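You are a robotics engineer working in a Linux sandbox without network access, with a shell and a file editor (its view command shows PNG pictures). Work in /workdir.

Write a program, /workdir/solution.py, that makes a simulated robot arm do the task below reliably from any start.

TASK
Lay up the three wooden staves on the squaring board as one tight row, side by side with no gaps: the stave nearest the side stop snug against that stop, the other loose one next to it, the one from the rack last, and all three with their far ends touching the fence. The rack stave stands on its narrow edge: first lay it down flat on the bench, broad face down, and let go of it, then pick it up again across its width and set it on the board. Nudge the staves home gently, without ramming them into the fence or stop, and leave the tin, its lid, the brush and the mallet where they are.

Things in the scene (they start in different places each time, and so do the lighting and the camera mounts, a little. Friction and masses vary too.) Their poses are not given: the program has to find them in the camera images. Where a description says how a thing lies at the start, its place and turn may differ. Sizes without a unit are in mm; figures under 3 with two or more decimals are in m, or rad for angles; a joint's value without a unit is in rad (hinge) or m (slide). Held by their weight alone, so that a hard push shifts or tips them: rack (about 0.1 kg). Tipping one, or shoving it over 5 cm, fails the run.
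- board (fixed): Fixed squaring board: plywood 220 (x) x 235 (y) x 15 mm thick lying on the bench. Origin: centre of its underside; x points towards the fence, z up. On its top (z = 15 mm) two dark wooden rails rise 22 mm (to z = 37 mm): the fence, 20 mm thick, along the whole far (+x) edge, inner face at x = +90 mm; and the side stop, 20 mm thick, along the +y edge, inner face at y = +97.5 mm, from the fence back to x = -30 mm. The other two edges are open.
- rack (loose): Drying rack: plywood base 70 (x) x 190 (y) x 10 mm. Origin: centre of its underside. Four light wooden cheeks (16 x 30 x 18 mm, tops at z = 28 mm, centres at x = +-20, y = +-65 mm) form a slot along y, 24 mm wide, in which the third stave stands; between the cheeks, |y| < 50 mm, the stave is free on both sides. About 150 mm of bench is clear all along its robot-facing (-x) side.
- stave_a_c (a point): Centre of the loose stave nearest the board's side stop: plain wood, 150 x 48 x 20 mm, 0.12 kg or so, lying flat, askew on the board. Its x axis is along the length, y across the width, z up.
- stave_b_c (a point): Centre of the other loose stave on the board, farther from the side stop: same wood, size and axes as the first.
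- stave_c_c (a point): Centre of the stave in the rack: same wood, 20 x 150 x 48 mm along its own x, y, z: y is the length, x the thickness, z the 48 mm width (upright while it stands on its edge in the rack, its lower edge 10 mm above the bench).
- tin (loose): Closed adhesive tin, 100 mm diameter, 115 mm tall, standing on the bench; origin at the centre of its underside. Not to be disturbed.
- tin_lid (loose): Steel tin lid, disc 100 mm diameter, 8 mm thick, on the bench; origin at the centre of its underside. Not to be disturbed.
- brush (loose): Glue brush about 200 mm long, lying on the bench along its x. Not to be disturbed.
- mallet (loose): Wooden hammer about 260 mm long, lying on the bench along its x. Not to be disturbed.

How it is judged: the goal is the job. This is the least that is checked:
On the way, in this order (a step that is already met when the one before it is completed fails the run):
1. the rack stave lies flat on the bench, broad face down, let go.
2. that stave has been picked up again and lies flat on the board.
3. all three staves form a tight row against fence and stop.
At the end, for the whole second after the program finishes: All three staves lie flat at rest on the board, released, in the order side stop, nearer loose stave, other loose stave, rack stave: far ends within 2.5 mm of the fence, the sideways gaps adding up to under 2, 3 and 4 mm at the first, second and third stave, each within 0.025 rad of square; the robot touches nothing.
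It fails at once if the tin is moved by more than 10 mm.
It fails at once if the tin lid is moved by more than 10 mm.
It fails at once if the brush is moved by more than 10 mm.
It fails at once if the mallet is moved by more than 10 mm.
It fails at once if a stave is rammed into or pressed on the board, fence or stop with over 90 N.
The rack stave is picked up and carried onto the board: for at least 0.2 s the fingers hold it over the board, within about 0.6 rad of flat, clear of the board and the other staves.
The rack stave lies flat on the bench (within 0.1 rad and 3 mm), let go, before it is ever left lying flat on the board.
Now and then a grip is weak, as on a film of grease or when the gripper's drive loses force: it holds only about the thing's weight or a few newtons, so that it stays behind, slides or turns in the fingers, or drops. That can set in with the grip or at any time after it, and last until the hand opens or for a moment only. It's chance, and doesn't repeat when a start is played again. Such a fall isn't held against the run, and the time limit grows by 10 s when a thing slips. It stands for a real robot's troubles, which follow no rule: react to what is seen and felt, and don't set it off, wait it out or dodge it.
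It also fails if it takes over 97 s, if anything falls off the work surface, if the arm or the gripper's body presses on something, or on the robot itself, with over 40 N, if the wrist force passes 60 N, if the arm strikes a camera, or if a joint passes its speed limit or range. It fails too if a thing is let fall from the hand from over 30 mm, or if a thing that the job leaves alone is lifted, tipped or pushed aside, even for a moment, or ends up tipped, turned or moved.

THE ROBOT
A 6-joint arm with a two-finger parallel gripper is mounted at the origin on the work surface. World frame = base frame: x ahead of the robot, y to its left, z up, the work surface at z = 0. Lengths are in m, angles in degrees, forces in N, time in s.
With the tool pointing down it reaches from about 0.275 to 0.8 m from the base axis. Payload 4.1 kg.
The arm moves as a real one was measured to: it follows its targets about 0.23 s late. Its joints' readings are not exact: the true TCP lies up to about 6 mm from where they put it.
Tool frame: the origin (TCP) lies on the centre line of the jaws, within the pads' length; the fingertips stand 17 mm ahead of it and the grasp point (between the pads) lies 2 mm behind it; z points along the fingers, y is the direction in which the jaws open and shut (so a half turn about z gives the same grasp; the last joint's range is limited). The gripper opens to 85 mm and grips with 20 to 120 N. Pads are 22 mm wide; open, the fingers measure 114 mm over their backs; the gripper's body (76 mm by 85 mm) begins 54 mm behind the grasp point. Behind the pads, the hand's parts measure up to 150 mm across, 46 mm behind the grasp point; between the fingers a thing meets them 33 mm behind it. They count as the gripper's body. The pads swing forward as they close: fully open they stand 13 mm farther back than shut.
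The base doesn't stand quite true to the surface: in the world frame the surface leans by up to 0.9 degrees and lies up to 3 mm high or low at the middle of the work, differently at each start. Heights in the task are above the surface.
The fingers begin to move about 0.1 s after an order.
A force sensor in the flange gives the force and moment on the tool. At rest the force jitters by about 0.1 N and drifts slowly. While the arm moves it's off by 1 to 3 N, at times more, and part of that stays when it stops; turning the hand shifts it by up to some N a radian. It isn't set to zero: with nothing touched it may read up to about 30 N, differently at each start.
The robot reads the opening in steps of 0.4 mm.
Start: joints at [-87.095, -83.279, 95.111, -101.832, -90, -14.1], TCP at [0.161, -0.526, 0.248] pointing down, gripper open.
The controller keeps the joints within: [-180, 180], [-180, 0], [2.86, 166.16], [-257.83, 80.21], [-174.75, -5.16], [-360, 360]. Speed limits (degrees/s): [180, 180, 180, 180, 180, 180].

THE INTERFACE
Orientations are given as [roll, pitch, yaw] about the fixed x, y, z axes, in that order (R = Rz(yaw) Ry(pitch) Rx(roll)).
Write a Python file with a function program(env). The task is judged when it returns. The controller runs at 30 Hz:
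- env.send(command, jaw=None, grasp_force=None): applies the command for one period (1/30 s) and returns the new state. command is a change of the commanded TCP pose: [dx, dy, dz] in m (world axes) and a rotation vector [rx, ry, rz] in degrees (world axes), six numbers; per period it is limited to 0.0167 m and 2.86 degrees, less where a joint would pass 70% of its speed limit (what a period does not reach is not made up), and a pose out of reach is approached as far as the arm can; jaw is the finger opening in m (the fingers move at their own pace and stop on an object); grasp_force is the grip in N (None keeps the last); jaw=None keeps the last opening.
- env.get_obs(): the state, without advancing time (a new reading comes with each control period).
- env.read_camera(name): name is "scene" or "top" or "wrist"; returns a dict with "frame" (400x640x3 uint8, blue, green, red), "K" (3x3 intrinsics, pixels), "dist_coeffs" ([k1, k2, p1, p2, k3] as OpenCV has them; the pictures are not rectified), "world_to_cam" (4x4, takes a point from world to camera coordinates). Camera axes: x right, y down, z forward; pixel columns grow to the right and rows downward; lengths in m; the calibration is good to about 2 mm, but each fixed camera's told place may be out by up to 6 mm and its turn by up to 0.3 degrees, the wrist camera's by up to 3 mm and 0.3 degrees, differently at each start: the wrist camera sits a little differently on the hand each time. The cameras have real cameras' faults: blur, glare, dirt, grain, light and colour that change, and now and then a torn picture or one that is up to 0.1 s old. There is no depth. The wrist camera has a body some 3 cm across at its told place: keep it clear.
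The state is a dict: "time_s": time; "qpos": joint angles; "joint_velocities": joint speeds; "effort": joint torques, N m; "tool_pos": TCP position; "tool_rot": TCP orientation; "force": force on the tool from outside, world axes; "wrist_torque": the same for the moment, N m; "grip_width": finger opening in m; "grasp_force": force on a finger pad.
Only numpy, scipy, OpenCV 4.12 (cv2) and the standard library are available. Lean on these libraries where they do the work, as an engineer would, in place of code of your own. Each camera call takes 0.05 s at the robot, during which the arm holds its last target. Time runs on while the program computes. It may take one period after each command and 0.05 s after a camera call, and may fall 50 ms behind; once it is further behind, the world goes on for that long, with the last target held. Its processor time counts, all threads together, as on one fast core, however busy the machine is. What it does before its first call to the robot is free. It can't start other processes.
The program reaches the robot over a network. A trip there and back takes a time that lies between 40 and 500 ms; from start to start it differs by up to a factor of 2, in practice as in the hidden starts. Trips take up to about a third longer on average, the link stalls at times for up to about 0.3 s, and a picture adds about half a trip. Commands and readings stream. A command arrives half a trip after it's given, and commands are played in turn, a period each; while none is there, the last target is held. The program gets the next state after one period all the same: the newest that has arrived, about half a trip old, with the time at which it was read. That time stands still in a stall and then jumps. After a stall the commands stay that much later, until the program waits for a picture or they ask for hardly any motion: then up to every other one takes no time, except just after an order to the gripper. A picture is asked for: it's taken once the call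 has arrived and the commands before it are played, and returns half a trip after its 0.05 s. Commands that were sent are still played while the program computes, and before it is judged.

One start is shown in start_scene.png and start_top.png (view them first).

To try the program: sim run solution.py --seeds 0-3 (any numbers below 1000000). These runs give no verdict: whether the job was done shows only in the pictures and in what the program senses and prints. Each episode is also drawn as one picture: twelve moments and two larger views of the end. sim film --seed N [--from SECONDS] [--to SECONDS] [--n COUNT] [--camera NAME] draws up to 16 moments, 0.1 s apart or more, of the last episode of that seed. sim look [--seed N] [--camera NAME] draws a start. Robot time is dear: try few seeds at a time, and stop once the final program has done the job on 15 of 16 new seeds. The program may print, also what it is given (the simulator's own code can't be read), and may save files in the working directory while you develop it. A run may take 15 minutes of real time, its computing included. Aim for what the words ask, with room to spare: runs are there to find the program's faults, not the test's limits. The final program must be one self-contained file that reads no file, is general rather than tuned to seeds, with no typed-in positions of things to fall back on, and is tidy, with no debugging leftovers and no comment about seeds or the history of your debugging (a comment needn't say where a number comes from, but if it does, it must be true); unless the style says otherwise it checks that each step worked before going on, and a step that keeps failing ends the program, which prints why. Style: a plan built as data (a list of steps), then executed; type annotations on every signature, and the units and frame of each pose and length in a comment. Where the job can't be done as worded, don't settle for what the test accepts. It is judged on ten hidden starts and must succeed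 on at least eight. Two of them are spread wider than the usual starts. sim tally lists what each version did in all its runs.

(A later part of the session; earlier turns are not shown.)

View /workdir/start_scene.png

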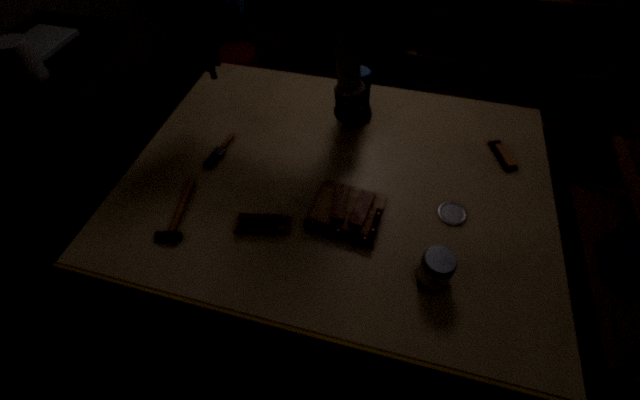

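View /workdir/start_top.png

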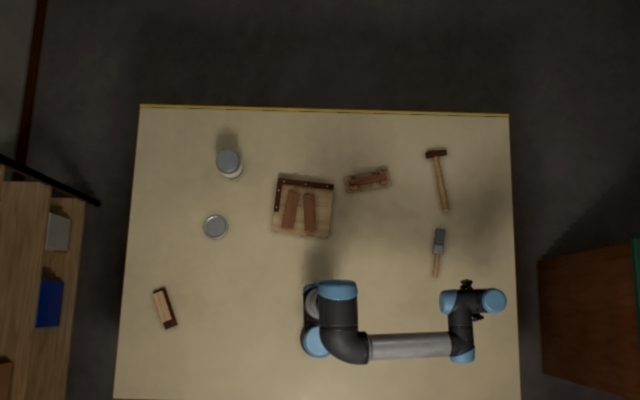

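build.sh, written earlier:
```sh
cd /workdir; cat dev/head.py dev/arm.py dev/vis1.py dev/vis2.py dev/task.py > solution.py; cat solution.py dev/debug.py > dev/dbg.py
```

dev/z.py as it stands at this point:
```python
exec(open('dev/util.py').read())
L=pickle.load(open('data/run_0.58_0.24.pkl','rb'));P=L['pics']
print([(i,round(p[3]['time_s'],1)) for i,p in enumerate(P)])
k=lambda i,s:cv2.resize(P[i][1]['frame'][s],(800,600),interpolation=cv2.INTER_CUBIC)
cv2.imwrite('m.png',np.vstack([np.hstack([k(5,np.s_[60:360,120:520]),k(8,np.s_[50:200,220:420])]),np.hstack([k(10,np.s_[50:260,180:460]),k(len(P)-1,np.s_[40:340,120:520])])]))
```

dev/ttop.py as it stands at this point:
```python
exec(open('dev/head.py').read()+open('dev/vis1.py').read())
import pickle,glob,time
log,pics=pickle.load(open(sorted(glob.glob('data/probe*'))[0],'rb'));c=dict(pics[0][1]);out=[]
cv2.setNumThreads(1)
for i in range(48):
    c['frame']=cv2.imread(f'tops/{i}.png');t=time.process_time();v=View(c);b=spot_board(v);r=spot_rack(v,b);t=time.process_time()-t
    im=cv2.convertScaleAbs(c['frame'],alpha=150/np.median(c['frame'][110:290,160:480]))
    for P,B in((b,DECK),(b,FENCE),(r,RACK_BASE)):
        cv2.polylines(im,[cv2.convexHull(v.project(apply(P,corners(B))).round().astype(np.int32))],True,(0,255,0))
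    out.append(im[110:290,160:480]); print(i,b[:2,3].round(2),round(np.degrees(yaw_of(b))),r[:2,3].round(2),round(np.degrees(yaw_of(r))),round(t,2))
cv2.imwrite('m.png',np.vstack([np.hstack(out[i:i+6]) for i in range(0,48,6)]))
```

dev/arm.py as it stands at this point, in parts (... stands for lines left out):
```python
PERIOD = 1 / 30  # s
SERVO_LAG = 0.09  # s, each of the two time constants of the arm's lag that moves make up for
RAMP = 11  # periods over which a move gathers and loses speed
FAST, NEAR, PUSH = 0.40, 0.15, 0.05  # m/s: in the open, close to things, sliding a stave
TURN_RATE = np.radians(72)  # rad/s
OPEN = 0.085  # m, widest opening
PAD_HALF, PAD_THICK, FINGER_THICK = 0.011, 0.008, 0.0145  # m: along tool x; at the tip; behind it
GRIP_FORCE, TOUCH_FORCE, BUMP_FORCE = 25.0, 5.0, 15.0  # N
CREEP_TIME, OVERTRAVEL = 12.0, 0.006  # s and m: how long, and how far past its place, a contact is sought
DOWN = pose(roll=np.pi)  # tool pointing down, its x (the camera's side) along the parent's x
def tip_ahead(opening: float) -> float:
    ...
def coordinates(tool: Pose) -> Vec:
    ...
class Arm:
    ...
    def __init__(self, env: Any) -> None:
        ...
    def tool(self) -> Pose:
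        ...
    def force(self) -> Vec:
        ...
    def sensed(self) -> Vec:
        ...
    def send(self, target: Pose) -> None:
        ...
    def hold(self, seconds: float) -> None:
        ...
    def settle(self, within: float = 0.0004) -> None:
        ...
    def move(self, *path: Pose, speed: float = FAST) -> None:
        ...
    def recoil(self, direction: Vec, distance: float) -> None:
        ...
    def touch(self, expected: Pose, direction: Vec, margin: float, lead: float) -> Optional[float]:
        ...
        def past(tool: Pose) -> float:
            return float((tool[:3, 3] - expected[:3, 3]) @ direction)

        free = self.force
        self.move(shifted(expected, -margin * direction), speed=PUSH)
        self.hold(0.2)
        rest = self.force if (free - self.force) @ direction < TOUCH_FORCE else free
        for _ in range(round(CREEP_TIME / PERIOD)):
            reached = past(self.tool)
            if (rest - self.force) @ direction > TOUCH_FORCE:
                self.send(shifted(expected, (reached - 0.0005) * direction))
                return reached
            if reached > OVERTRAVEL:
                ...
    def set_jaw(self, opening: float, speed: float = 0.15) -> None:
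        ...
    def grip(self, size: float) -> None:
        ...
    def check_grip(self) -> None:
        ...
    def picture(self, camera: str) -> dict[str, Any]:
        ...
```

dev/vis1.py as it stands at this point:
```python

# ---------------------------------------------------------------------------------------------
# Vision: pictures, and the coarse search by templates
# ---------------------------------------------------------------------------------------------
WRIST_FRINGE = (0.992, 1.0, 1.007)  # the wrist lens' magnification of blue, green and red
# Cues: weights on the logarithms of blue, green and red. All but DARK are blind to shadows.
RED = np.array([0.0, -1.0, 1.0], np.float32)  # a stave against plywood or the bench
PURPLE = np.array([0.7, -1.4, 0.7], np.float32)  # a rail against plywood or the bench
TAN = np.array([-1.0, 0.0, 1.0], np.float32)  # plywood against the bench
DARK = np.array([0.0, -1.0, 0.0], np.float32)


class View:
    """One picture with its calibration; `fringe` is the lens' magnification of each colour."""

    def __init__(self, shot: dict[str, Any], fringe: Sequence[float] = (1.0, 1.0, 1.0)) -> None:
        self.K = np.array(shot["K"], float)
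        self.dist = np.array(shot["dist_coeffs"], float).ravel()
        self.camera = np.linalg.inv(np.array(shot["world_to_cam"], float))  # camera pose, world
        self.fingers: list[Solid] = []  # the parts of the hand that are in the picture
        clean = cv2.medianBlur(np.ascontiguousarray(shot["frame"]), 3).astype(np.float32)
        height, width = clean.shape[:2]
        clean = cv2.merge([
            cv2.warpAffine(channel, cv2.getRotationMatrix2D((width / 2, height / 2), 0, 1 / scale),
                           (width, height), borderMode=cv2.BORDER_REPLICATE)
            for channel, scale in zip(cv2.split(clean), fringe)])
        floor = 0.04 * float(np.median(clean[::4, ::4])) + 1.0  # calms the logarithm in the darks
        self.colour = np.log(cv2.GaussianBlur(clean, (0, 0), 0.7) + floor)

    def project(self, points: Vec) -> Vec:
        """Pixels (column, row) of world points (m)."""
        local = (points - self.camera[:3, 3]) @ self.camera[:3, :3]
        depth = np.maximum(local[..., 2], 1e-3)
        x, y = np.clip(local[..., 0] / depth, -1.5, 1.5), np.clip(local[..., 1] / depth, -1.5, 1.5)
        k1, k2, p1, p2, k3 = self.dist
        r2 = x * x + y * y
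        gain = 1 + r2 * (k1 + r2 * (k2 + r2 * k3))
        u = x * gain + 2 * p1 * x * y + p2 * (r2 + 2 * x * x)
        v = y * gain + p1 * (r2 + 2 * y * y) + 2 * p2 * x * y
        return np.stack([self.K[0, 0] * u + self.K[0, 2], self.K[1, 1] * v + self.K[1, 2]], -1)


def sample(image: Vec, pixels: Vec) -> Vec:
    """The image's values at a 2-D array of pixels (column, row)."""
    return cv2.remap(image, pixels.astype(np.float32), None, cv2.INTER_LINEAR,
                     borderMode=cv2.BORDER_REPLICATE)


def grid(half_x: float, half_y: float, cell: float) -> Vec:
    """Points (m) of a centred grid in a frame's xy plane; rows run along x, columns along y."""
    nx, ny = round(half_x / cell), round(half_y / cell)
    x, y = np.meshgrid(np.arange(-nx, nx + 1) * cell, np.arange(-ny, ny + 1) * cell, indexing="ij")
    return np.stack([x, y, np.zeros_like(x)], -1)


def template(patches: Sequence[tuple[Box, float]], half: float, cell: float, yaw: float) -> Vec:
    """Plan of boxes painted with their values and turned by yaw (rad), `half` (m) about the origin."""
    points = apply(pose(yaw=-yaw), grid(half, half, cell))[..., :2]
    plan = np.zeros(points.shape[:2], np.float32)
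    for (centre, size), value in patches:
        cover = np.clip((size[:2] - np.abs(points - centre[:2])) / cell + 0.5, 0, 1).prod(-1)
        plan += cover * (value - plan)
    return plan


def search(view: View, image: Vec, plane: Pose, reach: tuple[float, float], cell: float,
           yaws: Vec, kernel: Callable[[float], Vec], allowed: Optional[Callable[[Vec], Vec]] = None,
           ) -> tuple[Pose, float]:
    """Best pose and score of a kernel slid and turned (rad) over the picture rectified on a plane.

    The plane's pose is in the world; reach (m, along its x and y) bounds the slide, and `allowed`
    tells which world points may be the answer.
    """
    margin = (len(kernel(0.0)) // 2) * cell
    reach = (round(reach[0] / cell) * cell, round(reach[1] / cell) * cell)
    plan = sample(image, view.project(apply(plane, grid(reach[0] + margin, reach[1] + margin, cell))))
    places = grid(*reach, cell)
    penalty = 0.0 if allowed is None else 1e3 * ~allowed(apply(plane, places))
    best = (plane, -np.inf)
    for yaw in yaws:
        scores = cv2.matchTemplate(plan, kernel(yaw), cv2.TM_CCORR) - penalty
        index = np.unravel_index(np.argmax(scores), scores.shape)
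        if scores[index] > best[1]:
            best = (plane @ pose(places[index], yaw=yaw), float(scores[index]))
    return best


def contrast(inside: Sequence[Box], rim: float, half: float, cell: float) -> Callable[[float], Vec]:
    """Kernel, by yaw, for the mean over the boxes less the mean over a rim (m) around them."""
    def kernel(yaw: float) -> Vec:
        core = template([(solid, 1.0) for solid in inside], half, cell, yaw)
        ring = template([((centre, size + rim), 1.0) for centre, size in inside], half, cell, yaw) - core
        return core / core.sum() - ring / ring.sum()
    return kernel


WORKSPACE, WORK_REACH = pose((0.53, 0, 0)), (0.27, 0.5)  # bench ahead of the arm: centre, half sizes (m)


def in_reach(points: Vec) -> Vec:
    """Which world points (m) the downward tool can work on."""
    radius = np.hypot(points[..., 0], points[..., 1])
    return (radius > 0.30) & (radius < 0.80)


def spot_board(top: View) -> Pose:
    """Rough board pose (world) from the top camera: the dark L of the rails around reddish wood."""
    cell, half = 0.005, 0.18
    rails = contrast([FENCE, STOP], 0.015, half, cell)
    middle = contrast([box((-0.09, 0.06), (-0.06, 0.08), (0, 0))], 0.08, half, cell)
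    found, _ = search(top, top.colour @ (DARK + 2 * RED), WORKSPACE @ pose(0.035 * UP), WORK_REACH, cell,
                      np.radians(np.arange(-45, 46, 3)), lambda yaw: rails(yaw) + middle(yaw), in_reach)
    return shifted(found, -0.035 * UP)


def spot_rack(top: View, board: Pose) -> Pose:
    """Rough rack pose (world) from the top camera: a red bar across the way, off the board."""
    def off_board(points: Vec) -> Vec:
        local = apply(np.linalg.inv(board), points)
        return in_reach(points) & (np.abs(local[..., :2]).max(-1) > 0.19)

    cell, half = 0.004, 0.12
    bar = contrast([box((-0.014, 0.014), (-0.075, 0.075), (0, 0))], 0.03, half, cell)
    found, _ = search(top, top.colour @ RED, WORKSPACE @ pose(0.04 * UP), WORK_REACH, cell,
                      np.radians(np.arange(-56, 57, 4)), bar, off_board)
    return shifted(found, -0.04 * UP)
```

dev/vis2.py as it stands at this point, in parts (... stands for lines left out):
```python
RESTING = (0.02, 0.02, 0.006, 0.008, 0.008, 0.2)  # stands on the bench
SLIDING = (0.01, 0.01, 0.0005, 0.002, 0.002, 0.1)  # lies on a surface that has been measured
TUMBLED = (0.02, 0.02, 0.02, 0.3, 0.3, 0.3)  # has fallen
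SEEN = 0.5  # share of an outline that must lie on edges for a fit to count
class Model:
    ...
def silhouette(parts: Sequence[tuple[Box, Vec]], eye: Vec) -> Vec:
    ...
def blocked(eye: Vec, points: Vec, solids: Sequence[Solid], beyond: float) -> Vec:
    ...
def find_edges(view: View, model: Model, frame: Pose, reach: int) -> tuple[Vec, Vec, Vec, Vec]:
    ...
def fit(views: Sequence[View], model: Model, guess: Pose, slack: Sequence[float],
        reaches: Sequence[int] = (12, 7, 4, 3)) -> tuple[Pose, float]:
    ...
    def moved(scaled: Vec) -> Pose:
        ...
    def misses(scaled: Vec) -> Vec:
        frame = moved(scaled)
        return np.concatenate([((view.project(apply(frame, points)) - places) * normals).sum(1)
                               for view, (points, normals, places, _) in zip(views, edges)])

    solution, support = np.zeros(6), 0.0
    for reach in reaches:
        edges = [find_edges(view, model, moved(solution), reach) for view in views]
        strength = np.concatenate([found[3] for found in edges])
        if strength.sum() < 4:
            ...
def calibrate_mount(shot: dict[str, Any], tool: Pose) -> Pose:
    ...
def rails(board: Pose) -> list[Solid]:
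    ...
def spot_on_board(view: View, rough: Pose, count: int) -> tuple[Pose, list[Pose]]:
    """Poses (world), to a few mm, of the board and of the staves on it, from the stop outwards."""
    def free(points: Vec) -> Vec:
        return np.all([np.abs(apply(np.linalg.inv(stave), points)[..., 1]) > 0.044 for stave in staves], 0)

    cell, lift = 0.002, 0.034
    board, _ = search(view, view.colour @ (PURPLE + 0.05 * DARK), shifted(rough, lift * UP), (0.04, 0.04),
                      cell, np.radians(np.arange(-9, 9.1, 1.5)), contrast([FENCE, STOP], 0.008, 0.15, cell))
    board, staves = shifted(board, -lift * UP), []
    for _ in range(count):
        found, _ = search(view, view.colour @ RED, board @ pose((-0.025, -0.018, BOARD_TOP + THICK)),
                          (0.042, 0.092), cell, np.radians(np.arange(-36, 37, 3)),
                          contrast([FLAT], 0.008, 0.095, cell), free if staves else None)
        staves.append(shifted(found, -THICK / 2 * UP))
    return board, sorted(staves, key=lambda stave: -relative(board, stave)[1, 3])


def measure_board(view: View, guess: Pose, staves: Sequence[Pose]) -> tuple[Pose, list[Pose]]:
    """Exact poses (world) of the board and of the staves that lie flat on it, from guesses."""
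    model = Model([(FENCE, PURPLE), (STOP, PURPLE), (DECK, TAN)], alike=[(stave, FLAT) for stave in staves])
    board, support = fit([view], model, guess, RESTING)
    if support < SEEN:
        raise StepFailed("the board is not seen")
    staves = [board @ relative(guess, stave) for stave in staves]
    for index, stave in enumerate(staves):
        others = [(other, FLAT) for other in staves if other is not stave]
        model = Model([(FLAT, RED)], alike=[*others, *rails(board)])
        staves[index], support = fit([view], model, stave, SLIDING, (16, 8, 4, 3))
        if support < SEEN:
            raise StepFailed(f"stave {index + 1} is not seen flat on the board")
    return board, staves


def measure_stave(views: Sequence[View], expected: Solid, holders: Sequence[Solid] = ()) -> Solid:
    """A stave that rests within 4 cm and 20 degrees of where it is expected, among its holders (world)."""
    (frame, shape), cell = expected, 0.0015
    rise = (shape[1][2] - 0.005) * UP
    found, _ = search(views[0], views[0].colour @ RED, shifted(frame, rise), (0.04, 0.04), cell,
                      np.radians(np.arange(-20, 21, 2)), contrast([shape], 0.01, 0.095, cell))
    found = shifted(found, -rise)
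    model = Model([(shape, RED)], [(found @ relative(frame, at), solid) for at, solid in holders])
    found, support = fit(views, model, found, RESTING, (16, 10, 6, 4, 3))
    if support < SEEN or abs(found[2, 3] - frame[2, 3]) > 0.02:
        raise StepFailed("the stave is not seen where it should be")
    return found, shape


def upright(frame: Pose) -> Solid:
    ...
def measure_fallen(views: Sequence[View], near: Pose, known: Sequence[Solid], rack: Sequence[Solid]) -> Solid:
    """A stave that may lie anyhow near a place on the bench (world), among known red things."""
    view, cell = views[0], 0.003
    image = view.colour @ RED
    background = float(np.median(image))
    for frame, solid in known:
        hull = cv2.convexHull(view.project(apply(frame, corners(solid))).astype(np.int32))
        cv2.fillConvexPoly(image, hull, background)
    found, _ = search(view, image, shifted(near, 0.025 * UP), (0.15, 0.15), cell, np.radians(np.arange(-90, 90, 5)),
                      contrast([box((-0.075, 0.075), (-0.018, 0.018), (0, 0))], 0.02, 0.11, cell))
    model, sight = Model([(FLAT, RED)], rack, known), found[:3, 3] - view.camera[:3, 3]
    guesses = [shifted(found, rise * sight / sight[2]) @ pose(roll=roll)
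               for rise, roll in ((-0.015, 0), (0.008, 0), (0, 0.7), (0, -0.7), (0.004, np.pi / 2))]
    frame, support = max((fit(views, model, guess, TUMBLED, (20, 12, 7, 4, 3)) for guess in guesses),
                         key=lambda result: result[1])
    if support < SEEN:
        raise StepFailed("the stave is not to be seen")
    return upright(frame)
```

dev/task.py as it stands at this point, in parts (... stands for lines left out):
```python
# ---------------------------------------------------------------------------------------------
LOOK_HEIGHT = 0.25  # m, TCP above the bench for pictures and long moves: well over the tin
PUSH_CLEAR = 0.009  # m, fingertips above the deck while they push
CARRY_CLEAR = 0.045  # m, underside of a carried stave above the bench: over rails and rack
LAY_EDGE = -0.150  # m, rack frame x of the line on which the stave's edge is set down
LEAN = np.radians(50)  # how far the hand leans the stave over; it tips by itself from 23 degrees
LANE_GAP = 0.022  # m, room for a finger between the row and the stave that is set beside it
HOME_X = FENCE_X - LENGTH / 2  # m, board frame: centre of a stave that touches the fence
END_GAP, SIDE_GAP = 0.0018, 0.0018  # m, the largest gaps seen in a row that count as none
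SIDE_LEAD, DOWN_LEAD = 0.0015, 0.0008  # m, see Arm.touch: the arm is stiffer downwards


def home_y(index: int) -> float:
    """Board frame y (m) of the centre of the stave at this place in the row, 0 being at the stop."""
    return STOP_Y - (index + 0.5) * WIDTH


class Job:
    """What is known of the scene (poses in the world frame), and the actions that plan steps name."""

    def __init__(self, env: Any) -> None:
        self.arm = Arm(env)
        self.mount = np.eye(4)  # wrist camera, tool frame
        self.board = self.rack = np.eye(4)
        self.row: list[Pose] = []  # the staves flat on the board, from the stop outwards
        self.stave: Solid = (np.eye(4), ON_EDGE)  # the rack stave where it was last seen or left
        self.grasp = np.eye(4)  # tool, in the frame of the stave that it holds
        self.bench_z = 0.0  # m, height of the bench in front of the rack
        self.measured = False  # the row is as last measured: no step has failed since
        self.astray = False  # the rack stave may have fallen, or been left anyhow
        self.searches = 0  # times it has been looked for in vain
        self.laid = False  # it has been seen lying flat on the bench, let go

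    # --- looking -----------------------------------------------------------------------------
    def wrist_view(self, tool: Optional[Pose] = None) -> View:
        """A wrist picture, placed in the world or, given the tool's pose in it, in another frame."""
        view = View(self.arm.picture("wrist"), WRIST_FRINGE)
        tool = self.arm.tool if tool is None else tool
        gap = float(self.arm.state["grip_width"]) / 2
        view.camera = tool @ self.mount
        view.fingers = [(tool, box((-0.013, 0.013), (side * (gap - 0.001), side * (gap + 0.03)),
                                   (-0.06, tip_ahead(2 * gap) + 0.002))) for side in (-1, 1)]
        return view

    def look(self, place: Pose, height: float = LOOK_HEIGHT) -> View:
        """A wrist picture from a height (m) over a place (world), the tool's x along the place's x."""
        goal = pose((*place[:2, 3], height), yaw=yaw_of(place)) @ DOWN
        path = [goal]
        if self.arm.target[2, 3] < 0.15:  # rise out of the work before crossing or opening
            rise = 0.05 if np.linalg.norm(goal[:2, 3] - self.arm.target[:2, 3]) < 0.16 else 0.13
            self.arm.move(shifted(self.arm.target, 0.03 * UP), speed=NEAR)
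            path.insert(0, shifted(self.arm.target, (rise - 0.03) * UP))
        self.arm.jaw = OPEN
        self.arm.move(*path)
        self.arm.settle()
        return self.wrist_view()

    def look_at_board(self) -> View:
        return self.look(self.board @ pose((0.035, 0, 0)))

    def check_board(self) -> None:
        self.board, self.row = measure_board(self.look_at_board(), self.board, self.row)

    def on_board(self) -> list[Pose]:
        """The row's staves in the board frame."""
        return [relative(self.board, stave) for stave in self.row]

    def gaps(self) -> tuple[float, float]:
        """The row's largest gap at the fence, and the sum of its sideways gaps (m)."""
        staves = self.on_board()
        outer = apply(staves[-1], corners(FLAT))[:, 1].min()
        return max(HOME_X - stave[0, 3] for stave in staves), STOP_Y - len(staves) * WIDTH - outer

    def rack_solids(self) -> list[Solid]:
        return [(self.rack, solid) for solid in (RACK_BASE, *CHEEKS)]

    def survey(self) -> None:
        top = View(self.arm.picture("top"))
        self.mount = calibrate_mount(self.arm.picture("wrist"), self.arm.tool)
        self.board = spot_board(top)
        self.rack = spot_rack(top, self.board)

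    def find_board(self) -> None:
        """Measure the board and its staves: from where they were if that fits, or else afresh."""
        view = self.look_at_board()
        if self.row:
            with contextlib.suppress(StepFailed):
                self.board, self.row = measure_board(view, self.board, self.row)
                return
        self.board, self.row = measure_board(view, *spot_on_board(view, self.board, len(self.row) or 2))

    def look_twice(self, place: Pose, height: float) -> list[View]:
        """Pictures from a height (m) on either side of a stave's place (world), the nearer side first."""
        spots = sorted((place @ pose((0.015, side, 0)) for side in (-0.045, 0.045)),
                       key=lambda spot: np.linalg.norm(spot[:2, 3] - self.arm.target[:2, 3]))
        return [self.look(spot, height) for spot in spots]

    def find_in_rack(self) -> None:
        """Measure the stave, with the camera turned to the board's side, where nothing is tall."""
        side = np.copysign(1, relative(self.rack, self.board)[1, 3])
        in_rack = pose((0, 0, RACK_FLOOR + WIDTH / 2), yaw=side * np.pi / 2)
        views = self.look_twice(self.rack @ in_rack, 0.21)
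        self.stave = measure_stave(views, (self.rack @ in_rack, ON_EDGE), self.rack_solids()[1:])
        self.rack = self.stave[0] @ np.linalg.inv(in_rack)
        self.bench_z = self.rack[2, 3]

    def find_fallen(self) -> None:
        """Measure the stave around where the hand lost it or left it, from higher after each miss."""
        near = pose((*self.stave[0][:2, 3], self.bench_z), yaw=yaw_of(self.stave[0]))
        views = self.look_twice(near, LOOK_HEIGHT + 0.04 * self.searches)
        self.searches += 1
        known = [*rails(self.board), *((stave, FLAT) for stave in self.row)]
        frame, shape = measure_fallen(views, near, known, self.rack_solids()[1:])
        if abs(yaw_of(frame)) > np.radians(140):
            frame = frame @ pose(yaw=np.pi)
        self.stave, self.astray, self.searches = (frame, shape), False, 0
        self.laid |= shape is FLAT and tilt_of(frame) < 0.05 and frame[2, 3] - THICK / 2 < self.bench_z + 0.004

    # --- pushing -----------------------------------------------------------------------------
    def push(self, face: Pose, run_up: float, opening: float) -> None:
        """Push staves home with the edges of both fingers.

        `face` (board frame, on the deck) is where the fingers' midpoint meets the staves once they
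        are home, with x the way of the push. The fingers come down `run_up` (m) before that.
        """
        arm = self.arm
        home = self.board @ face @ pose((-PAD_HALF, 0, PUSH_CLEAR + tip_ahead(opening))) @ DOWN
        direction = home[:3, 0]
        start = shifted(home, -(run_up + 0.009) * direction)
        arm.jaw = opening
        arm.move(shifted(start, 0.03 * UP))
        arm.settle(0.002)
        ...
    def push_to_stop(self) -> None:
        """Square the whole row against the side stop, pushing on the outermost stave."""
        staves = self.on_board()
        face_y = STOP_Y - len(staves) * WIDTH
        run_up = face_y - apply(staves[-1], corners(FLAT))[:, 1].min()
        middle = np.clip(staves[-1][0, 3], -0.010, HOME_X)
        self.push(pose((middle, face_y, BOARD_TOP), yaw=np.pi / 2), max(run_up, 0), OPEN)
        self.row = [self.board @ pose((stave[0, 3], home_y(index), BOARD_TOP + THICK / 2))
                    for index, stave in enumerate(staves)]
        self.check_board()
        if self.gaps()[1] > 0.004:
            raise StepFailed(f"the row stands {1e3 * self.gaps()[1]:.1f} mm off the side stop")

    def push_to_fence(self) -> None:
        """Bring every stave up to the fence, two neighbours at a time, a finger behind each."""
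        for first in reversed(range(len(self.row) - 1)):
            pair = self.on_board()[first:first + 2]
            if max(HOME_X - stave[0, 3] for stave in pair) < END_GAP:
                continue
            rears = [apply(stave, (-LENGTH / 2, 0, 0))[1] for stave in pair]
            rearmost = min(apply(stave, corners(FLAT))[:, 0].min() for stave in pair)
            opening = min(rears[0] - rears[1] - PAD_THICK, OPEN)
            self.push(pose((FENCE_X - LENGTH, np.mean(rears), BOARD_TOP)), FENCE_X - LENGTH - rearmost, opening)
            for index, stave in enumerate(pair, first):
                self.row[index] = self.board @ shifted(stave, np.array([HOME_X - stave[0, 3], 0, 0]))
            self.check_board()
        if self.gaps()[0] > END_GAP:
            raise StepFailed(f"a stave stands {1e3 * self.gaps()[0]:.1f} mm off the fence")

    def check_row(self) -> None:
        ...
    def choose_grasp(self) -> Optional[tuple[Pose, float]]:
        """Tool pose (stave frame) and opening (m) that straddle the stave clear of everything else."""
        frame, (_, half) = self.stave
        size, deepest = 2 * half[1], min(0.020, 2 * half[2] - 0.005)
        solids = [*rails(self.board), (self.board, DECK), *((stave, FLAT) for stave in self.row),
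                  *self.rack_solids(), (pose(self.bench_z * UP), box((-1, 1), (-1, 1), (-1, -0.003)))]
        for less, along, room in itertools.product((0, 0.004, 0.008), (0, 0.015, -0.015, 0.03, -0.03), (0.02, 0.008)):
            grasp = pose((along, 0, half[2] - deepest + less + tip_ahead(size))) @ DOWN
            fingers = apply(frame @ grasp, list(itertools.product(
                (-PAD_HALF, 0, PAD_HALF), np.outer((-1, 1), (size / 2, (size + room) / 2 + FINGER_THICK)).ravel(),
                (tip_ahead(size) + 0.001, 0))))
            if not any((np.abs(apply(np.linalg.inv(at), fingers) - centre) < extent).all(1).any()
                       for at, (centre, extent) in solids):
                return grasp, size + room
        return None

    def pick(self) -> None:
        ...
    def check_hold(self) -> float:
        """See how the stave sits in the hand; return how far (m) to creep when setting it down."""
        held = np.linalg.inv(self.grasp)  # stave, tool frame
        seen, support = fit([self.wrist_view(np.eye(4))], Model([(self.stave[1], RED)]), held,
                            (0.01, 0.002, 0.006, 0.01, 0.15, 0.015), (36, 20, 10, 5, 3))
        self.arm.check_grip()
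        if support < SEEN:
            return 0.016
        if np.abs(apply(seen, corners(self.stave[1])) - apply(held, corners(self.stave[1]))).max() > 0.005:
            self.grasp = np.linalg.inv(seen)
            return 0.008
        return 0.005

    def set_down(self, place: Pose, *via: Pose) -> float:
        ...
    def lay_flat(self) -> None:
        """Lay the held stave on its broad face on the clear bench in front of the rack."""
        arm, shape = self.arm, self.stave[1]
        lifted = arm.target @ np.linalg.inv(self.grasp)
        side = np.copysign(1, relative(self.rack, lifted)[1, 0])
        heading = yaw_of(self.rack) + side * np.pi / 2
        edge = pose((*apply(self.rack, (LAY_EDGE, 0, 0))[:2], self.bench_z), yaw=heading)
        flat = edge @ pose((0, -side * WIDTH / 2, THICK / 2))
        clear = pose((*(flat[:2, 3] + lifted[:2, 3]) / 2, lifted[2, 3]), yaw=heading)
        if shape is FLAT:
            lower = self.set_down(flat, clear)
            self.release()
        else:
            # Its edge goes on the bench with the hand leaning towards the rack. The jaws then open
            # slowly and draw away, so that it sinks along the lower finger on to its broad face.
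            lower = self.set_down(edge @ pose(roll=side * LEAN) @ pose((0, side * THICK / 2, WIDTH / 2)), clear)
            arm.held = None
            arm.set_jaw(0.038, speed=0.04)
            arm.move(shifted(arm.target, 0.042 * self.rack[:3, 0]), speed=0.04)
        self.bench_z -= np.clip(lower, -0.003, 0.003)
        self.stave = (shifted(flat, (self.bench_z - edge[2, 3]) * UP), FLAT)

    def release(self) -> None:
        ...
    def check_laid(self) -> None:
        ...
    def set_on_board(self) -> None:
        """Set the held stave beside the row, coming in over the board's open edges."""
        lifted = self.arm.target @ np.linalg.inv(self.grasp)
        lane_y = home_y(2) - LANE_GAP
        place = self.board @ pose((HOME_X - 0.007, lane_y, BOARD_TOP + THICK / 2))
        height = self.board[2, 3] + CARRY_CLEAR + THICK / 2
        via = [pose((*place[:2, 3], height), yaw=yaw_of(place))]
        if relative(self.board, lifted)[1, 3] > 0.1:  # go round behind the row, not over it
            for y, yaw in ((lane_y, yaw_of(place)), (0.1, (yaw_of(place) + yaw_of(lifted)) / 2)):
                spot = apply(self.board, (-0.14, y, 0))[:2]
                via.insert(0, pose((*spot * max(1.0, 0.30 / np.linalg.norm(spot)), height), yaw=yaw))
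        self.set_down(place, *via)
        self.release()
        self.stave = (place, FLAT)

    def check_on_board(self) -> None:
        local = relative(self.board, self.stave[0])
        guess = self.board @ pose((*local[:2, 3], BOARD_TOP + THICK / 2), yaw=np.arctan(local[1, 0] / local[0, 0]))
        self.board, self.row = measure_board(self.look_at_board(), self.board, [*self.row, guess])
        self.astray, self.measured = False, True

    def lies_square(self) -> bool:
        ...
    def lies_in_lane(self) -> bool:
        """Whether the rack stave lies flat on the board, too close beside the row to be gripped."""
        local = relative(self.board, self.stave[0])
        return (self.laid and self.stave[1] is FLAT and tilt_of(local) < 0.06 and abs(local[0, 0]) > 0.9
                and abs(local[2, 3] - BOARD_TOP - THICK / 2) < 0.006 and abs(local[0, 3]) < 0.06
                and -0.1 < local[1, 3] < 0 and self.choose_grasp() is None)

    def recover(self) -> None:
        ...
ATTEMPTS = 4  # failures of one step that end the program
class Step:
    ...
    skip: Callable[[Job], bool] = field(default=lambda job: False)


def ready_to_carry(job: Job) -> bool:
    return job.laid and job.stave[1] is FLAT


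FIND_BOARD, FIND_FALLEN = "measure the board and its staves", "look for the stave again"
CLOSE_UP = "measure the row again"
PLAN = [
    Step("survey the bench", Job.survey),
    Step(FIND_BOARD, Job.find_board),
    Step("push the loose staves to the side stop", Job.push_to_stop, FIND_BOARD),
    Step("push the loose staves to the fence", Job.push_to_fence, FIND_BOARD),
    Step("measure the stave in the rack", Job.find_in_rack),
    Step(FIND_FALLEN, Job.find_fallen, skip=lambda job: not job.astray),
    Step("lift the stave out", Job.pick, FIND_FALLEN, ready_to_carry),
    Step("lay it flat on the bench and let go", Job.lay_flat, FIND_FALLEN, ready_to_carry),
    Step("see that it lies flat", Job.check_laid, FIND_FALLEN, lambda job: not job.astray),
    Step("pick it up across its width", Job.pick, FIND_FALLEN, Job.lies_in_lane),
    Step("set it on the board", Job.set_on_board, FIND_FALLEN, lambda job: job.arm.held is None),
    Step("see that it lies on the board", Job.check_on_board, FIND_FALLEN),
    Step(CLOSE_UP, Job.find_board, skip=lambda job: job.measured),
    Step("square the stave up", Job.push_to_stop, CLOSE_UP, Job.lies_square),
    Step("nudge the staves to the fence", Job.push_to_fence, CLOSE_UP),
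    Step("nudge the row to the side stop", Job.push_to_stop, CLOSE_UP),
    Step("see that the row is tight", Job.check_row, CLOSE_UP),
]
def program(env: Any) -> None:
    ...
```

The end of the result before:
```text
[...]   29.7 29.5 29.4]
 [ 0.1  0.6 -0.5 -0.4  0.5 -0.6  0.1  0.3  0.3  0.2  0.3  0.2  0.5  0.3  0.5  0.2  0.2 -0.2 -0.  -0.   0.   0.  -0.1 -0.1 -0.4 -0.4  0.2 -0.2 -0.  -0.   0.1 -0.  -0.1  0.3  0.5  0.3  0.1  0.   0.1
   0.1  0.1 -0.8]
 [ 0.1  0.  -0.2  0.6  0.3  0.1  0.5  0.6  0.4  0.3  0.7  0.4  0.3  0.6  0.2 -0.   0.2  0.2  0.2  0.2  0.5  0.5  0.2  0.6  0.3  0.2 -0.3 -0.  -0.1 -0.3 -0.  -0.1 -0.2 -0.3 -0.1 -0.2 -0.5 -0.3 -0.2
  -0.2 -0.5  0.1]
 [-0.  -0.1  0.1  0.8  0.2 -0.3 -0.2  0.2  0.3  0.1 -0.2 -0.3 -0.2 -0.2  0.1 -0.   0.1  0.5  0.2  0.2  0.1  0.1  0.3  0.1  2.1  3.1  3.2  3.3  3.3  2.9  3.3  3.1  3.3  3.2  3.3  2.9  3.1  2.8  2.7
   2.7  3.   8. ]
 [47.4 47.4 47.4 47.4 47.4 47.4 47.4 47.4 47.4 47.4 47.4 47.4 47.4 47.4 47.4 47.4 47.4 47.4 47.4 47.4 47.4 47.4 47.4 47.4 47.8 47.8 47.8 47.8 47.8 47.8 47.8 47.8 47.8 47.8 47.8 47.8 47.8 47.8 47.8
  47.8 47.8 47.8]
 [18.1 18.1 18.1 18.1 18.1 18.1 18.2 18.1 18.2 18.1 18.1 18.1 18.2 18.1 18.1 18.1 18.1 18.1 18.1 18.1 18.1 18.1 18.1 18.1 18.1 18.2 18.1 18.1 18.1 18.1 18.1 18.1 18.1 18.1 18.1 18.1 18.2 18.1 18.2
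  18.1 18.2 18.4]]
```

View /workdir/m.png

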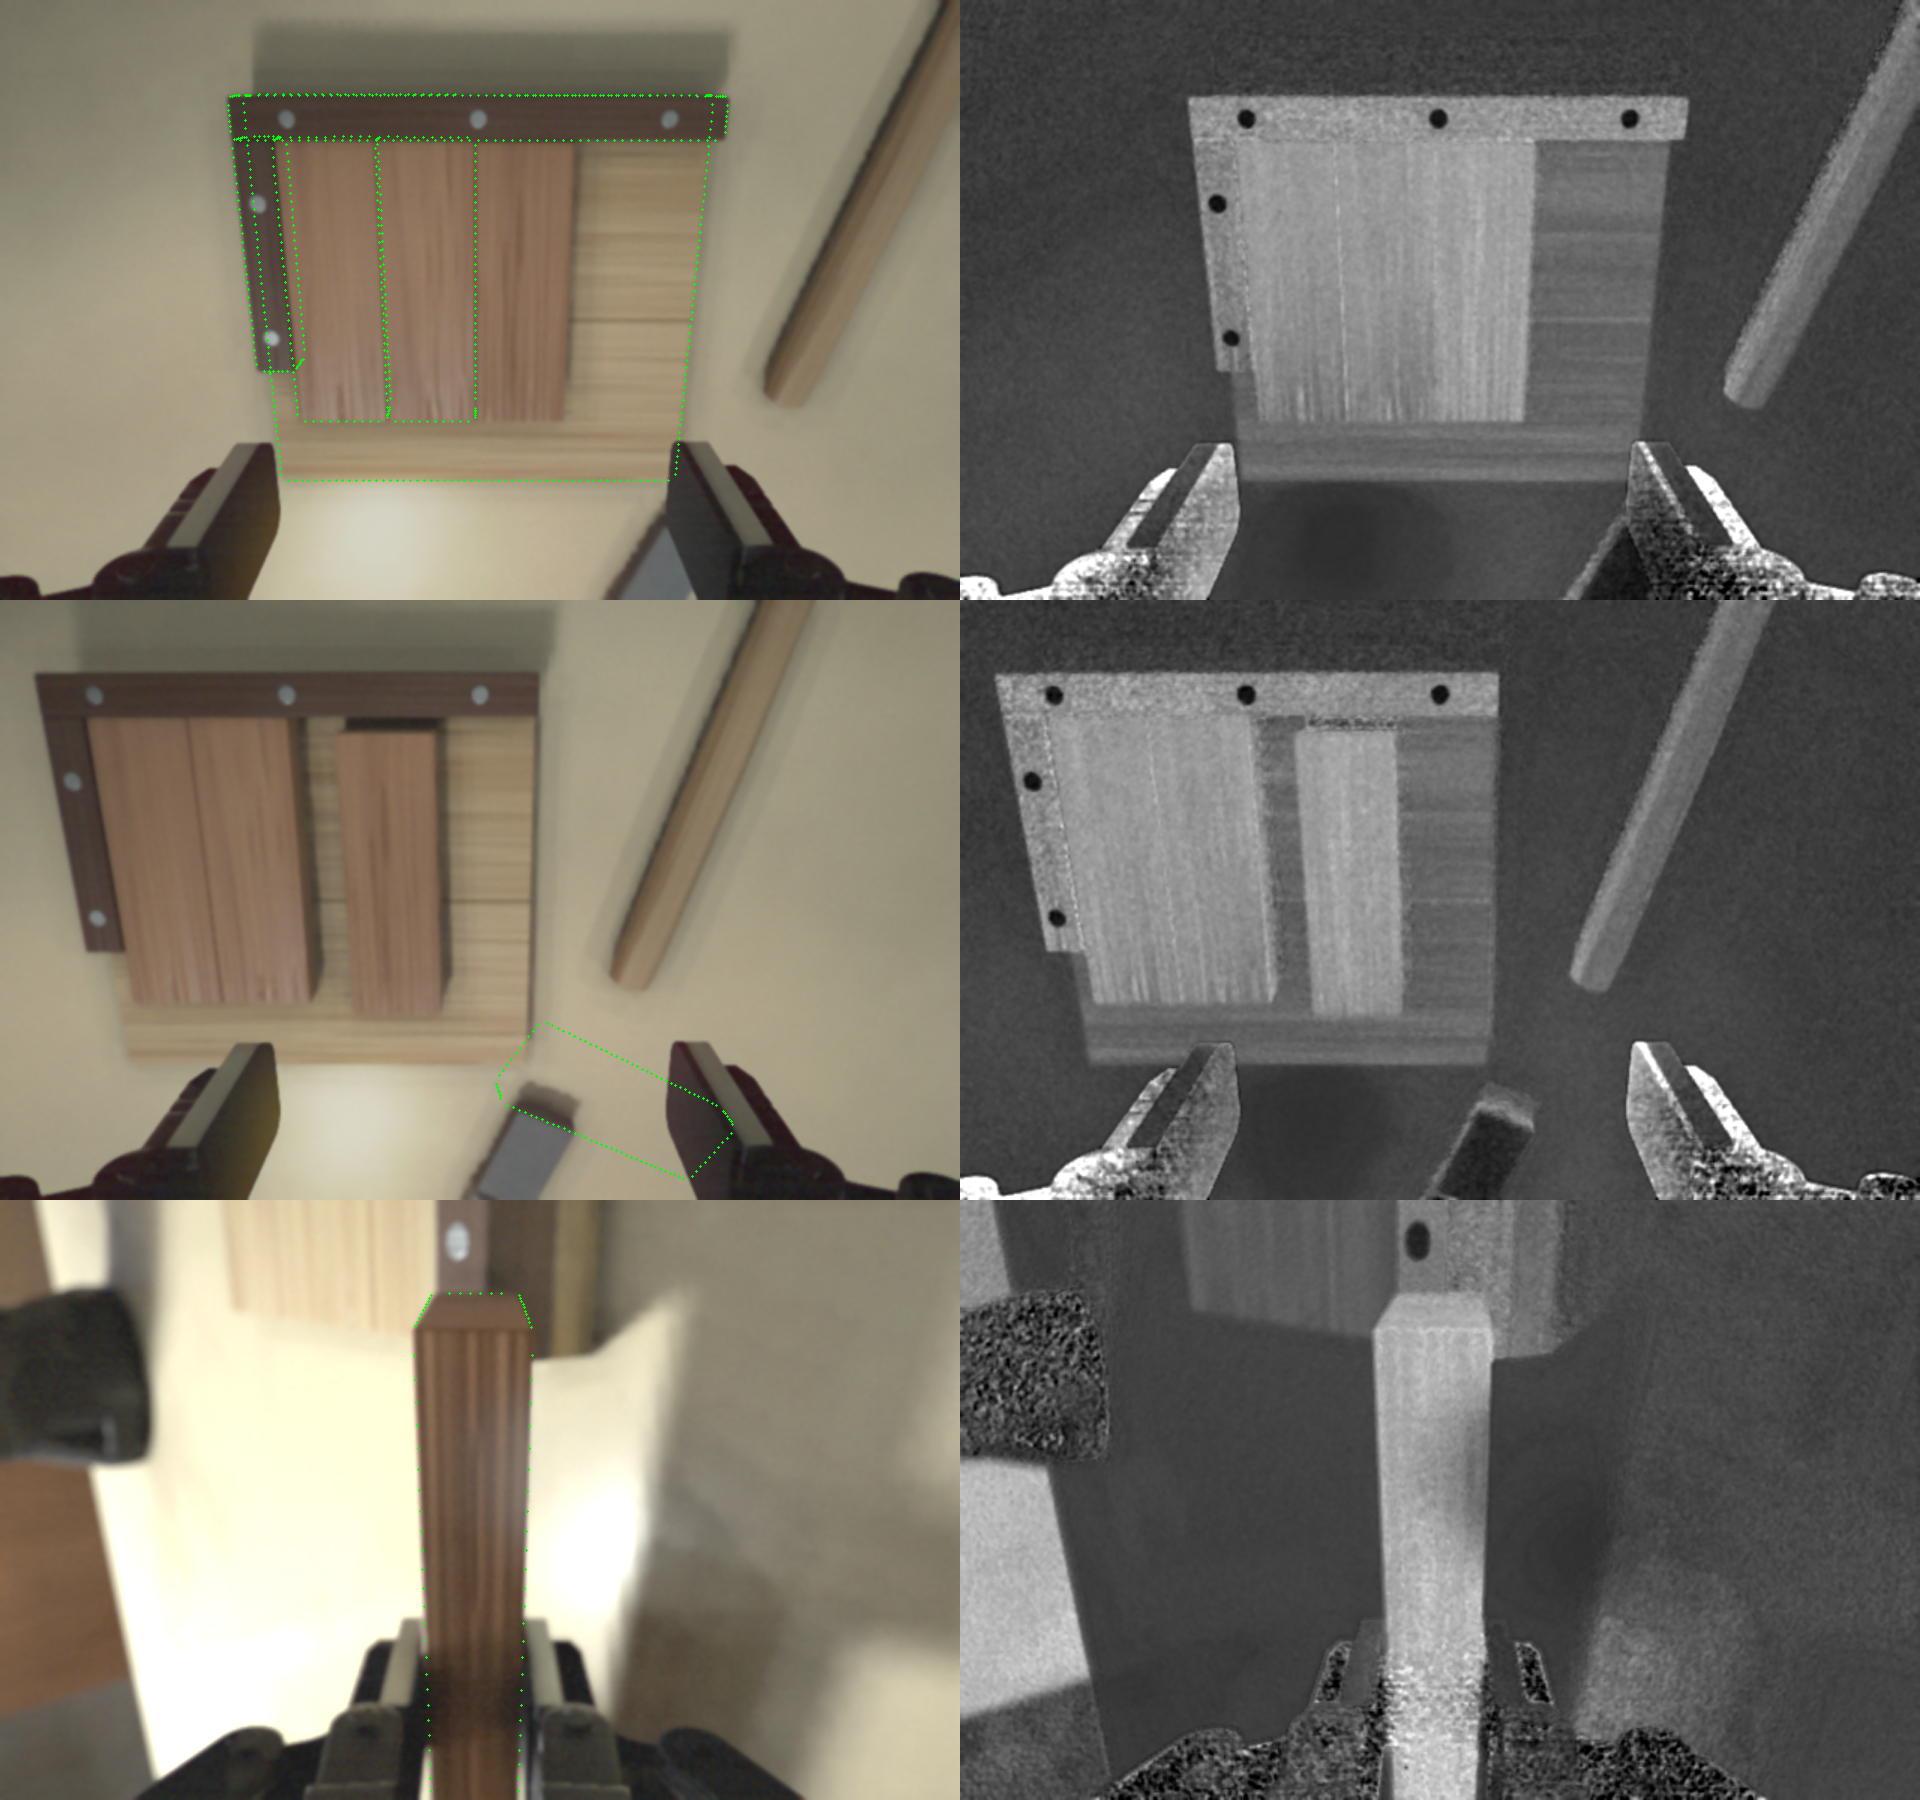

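```bash
cd /workdir; cat > dev/cue.py <<'E'
exec(open('dev/util.py').read())
cues={'red':RED,'r+.5p':RED+.5*PURPLE,'r+.5p+.1d':RED+.5*PURPLE+.1*DARK,'r+.15d':RED+.15*DARK,'r+p':.7*RED+PURPLE}
R={k:[] for k in cues};X={k:[] for k in cues}
for f in sorted(glob.glob('data/run*')):
    L=pickle.load(open(f,'rb'))
    for i,p in enumerate(L['pics']):
        F=[x for x in L['fits'] if x[0]==i]
        if not F or len(F[0][2])!=3 or len(F)<3 or len(F[2][2])==3: continue
        v=View(p[1],WRIST_FRINGE);v.camera=F[0][1][0];B=F[0][4];S=[x[4] for x in F[1:4] if len(x[2])==1]
        for k,c in cues.items():
            for j,s in enumerate(S):
                g=s@pose((.003,0,0))
                P,su=fit([v],Model([(FLAT,c)],alike=[(o,FLAT) for o in S if o is not s]+rails(B)),g,SLIDING,(16,8,4,3))
                R[k].append(su);x=relative(B,s)[0,3]
                if x>.012:X[k].append(relative(B,P)[0,3]*1e3)
for k in cues: print(k,len(R[k]),np.sort(R[k])[:14],np.mean(R[k]).round(2),np.percentile(X[k],[0,10,50,90,100]))
E
python3 dev/cue.py
```

```text
red 71 [0.11 0.16 0.16 0.16 0.22 0.51 0.53 0.53 0.56 0.56 0.59 0.59 0.59 0.59] 0.82 [13.66 14.15 14.84 15.49 15.93]
r+.5p 71 [0.26 0.26 0.27 0.31 0.34 0.49 0.57 0.61 0.61 0.62 0.71 0.73 0.74 0.75] 0.87 [13.68 14.14 14.85 15.48 15.92]
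r+.5p+.1d 71 [0.24 0.39 0.43 0.46 0.48 0.52 0.53 0.57 0.57 0.61 0.63 0.67 0.71 0.76] 0.88 [13.67 14.15 14.78 15.48 15.92]
r+.15d 71 [0.33 0.33 0.37 0.39 0.41 0.41 0.43 0.46 0.47 0.52 0.53 0.53 0.53 0.53] 0.8 [ 5.    5.19 14.58 15.5  15.92]
r+p 71 [0.26 0.27 0.31 0.32 0.33 0.57 0.6  0.61 0.64 0.71 0.71 0.71 0.76 0.76] 0.87 [13.68 14.14 14.84 15.46 15.9 ]
```

```bash
cd /workdir; cat > dev/ed.py <<'E'
def rep(f,*pairs):
    s=open(f).read()
    for a,b in pairs:
        assert s.count(a)==1,(f,a,s.count(a))
        s=s.replace(a,b)
    open(f,'w').write(s)
def between(f,a,b,new):
    s=open(f).read();i=s.index(a);j=s.index(b,i);open(f,'w').write(s[:i]+new+s[j:])
T='dev/task.py';V='dev/vis2.py';V1='dev/vis1.py';A='dev/arm.py'
E
python3 - <<'E'
exec(open('dev/ed.py').read())
rep(A,('''                self.send(shifted(expected, (reached - 0.0005) * direction))
''','''                self.send(shifted(expected, (reached - 0.0005) * direction))
                self.hold(0.25)
'''))
rep(V1,("DARK = np.array([0.0, -1.0, 0.0], np.float32)\n","DARK = np.array([0.0, -1.0, 0.0], np.float32)\nWOOD = RED + 0.5 * PURPLE  # a stave from close by, where it may have a sheen\n"),
('''

def sample(''','''
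    def wood(self, known: Sequence[Solid] = ()) -> Vec:
        """The picture's WOOD cue, with the hand and known solids (world) painted over as background."""
        image = self.colour @ WOOD
        background = float(np.median(image[::4, ::4]))
        for frame, solid in (*self.fingers, *known):
            hull = cv2.convexHull(self.project(apply(frame, corners(solid))).astype(np.int32))
            cv2.fillConvexPoly(image, hull, background)
        return image


def sample('''))
s=open(V).read().replace("(FLAT, RED)","(FLAT, WOOD)").replace("(shape, RED)","(shape, WOOD)").replace("views[0].colour @ RED","views[0].wood()");open(V,'w').write(s)
rep(V,("board, staves = shifted(board, -lift * UP), []","board, staves = shifted(board, -lift * UP), []\n    image = view.wood(rails(board))"),
("search(view, view.colour @ RED, board @","search(view, image, board @"),
("strength.sum() < 4","strength.sum() < 2"))
between(V,"    view, cell = views[0], 0.003","    model, sight",'''    view, cell = views[0], 0.003
    found, _ = search(view, view.wood(known), shifted(near, 0.025 * UP), (0.13, 0.15), cell,
                      np.radians(np.arange(-90, 90, 5)),
                      contrast([box((-0.075, 0.075), (-0.018, 0.018), (0, 0))], 0.02, 0.11, cell))
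''')
rep(V,('''def measure_stave(''','''def measure_row(view: View, guess: Pose, staves: Sequence[Pose]) -> tuple[Pose, list[Pose]]:
    """As `measure_board`, but with a search of the whole deck if the staves are not where guessed."""
    try:
        return measure_board(view, guess, staves)
    except StepFailed:
        return measure_board(view, *spot_on_board(view, guess, len(staves)))


def measure_stave('''))
rep(T,
("(self.stave[1], RED)","(self.stave[1], WOOD)"),
("0.0015, 0.0008","0.0013, 0.0008"),
("HOME_X - 0.007","HOME_X - 0.011"),
('''        view.fingers = [(tool, box((-0.013, 0.013), (side * (gap - 0.001), side * (gap + 0.03)),
                                   (-0.06, tip_ahead(2 * gap) + 0.002))) for side in (-1, 1)]
''','''        pad = ((-0.013, 0.013), np.array([gap - 0.001, gap + 0.016]), (-0.04, tip_ahead(2 * gap) + 0.002))
        knuckle = ((-0.02, 0.022), np.array([gap, 0.085]), (-0.07, -0.025))
        view.fingers = [(tool, box(x, side * y, z)) for x, y, z in (pad, knuckle) for side in (-1, 1)]
'''),
("self.board, self.row = measure_board(self.look_at_board(), self.board, self.row)","self.board, self.row = measure_row(self.look_at_board(), self.board, self.row)"),
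("measure_board(self.look_at_board(), self.board, [*self.row, guess])","measure_row(self.look_at_board(), self.board, [*self.row, guess])"),
("        self.laid = False  # it has been seen lying flat on the bench, let go\n","""        self.laid = False  # it has been seen lying flat on the bench, let go
        self.placed = False  # it has been set on the board
        self.closed = False  # the row of three has been felt to touch the stop
        self.deadline = TIME_LIMIT  # s
"""),
("        self.release()\n        self.stave = (place, FLAT)","        self.release()\n        self.stave, self.placed = (place, FLAT), True"),
("        self.check_board()\n        if self.gaps()[1] > 0.004","        self.closed = len(staves) == 3\n        self.check_board()\n        if self.gaps()[1] > 0.004"),
('''        """Whether the rack stave lies flat on the board, too close beside the row to be gripped."""''','''        """Whether the rack stave lies flat beside the row, set there or else too close to be gripped."""'''),
("and self.choose_grasp() is None)","and (self.placed or self.choose_grasp() is None))"),
("SIDE_LEAD, DOWN_LEAD","TIME_LIMIT, SLIP_BONUS, NUDGE_TIME = 97.0, 10.0, 11.0  # s: allowed, added by a slip, taken by one push\nSIDE_LEAD, DOWN_LEAD") if False else ("HOME_X = FENCE_X","TIME_LIMIT, PUSH_TIME = 97.0, 11.0  # s: allowed for the job, and needed for one more push\nHOME_X = FENCE_X"),
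("        self.deadline = TIME_LIMIT  # s\n","") ,
)
between(T,"    def find_board","    def look_twice",'''    def find_board(self) -> None:
        view = self.look_at_board()
        self.board, self.row = measure_board(view, *spot_on_board(view, self.board, 2))

''')
between(T,"        frame, shape = measure_fallen","    # --- pushing",'''        frame, shape = measure_fallen(views, near, known, self.rack_solids()[1:])
        if abs(yaw_of(frame)) > np.radians(140):
            frame = frame @ pose(yaw=np.pi)
        floor = self.floor_under(frame, shape)
        if floor is not None:  # nothing props it up, so it lies level
            level = pose((*frame[:2, 3], floor + shape[1][2]), yaw=yaw_of(frame))
            frame, _ = fit(views, Model([(shape, WOOD)], self.rack_solids()[1:], known), level, LEVEL)
            self.laid |= shape is FLAT and floor == self.bench_z
        self.stave, self.astray, self.searches = (frame, shape), False, 0

    def floor_under(self, frame: Pose, shape: Box) -> Optional[float]:
        """Height (m) of the one level surface under the whole of a stave (world), if there is one."""
        spots = apply(frame, grid(shape[1][0] - 0.003, shape[1][1] - 0.004, 0.006).reshape(-1, 3))
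        heights = np.full(len(spots), self.bench_z)
        for at, (centre, half) in self.solids():
            over = (np.abs(apply(np.linalg.inv(at), spots) - centre) < half)[:, :2].all(1)
            heights[over] = np.maximum(heights[over], apply(at, centre + half * UP)[2])
        return float(heights.max()) if np.ptp(heights) < 0.002 else None

''')
rep(T,('''    def survey(''','''    def solids(self) -> list[Solid]:
        """Everything measured that the rack stave may rest on or the fingers may meet."""
        return [(self.board, DECK), *rails(self.board), *((stave, FLAT) for stave in self.row), *self.rack_solids()]

    def survey('''),
('''[*rails(self.board), (self.board, DECK), *((stave, FLAT) for stave in self.row),
                  *self.rack_solids(), (pose''','''[*self.solids(), (pose'''),
("Step(CLOSE_UP, Job.find_board, skip=lambda job: job.measured)","Step(CLOSE_UP, Job.check_board, skip=lambda job: job.measured or out_of_time(job))"),
("CLOSE_UP, Job.lies_square)","CLOSE_UP, lambda job: job.lies_square() or out_of_time(job))"),
("Job.push_to_fence, CLOSE_UP)","Job.push_to_fence, CLOSE_UP, out_of_time)"),
("side stop\", Job.push_to_stop, CLOSE_UP)","side stop\", Job.push_to_stop, CLOSE_UP, out_of_time)"),
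('''FIND_BOARD, FIND_FALLEN =''','''def out_of_time(job: Job) -> bool:
    """Whether the row has been closed once and too little time is left to nudge it again."""
    return job.closed and job.arm.state["time_s"] > TIME_LIMIT - PUSH_TIME


FIND_BOARD, FIND_FALLEN ='''),
("        self.closed = len(staves) == 3\n","        self.closed = len(staves) == 3 and max(HOME_X - stave[0, 3] for stave in staves) < END_GAP\n"),
("# the row of three has been felt to touch the stop","# the row of three, at the fence, has been felt to touch the stop"),
)
rep(V,("TUMBLED =","LEVEL = (0.01, 0.01, 0.002, 0.004, 0.004, 0.1)  # lies on a surface of about known height\nTUMBLED ="))
E
sh dev/build.sh; cat > dev/spot.py <<'E'
exec(open('dev/util.py').read())
for f in sorted(glob.glob('data/run*')):
    L=pickle.load(open(f,'rb'))
    for i,p in enumerate(L['pics']):
        F=[x for x in L['fits'] if x[0]==i]
        if not F or len(F[0][2])!=3: continue
        v=View(p[1],WRIST_FRINGE);v.camera=F[0][1][0];B=F[0][4];n=2 if p[3]['time_s']<40 else 3
        try: b,S=measure_board(v,*spot_on_board(v,B,n));print(f[9:-4],round(p[3]['time_s']),[ps(relative(b,s))[:2]+ps(relative(b,s))[5:] for s in S])
        except StepFailed as e: print(f,round(p[3]['time_s']),e)
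E
python3 dev/spot.py
```

```text
0.45_0.10 3 [[-11.9, 51.3, 2.7], [-11.0, -47.8, -13.7]]
0.45_0.10 13 [[-11.4, 73.4, -0.4], [-17.5, 25.7, 0.0]]
0.45_0.10 21 [[15.0, 72.5, -1.1], [15.1, 25.5, -0.1]]
0.45_0.10 29 [[15.3, 72.6, -1.2], [15.4, 25.8, -0.1]]
0.45_0.10 59 [[15.6, 72.6, -1.2], [15.6, 25.8, -0.0], [9.9, -46.2, 0.0]]
0.45_0.10 66 [[15.8, 72.7, -1.2], [15.9, 25.6, 0.1], [15.4, -46.1, 0.1]]
data/run_0.45_0.10.pkl 75 stave 2 is not seen flat on the board
0.52_-0.31 2 [[-9.8, 56.1, 7.5], [-12.8, -78.1, -2.5]]
data/run_0.52_-0.31.pkl 13 stave 1 is not seen flat on the board
0.52_-0.31 20 [[14.6, 74.5, 0.2], [15.1, 25.4, -0.1]]
0.52_-0.31 54 [[14.6, 74.8, 0.3], [15.1, 25.6, -0.1], [5.4, -45.1, 0.0]]
0.52_-0.31 68 [[14.7, 72.6, -1.3], [14.9, 25.4, -0.1], [5.5, -45.7, -0.3]]
0.52_-0.31 83 [[14.7, 72.9, -1.1], [14.8, 25.6, -0.2], [7.2, -45.3, -0.4]]
0.52_-0.31 89 [[14.8, 72.9, -1.2], [14.9, 25.4, -0.0], [15.3, -45.5, -0.5]]
data/run_0.52_-0.31.pkl 97 stave 2 is not seen flat on the board
data/run_0.52_-0.31.pkl 98 stave 3 is not seen flat on the board
data/run_0.52_-0.31.pkl 100 stave 2 is not seen flat on the board
data/run_0.52_-0.31.pkl 101 stave 2 is not seen flat on the board
data/run_0.52_-0.31.pkl 102 stave 2 is not seen flat on the board
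0.55_-0.26 3 [[-14.5, 53.3, -7.6], [-16.2, -39.9, -1.2]]
0.55_-0.26 12 [[-16.0, 73.7, -0.1], [-17.3, 26.8, -0.3]]
0.55_-0.26 19 [[14.5, 73.5, -0.1], [14.8, 26.6, -0.6]]
0.55_-0.26 49 [[14.5, 73.6, 0.1], [14.8, 26.5, -0.5], [7.7, -45.5, 0.4]]
0.55_-0.26 56 [[14.5, 73.5, -0.1], [14.9, 26.4, -0.5], [15.0, -45.7, 0.2]]
0.55_-0.26 65 [[14.4, 73.5, -0.0], [14.8, 18.4, -0.0], [15.0, -21.8, 0.2]]
0.58_0.24 4 [[-8.2, 56.4, 5.5], [-21.1, -36.2, 6.8]]
0.58_0.24 13 [[-7.4, 75.3, 0.7], [-18.7, 25.6, -0.1]]
0.58_0.24 20 [[13.7, 73.8, -0.5], [14.2, 25.7, -0.3]]
data/run_0.58_0.24.pkl 50 stave 1 is not seen flat on the board
0.58_0.24 56 [[13.7, 73.5, -0.6], [14.3, 25.8, -0.2], [14.3, -43.7, 0.1]]
0.58_0.24 64 [[13.8, 73.0, -1.2], [14.3, 24.8, 0.0], [14.1, -22.3, -0.1]]
0.59_0.16 3 [[-12.7, 56.7, 4.6], [-18.3, -57.3, 0.5]]
0.59_0.16 13 [[-12.5, 73.6, -0.4], [-16.5, 26.0, -0.2]]
0.59_0.16 20 [[14.8, 73.3, -0.5], [15.6, 25.8, -0.2]]
0.59_0.16 21 [[14.8, 73.7, -0.1], [15.7, 25.7, -0.1]]
0.59_0.16 23 [[14.8, 73.7, -0.2], [15.8, 25.8, -0.2]]
0.59_0.16 24 [[14.8, 73.5, -0.2], [9.5, 25.7, -0.2]]
```

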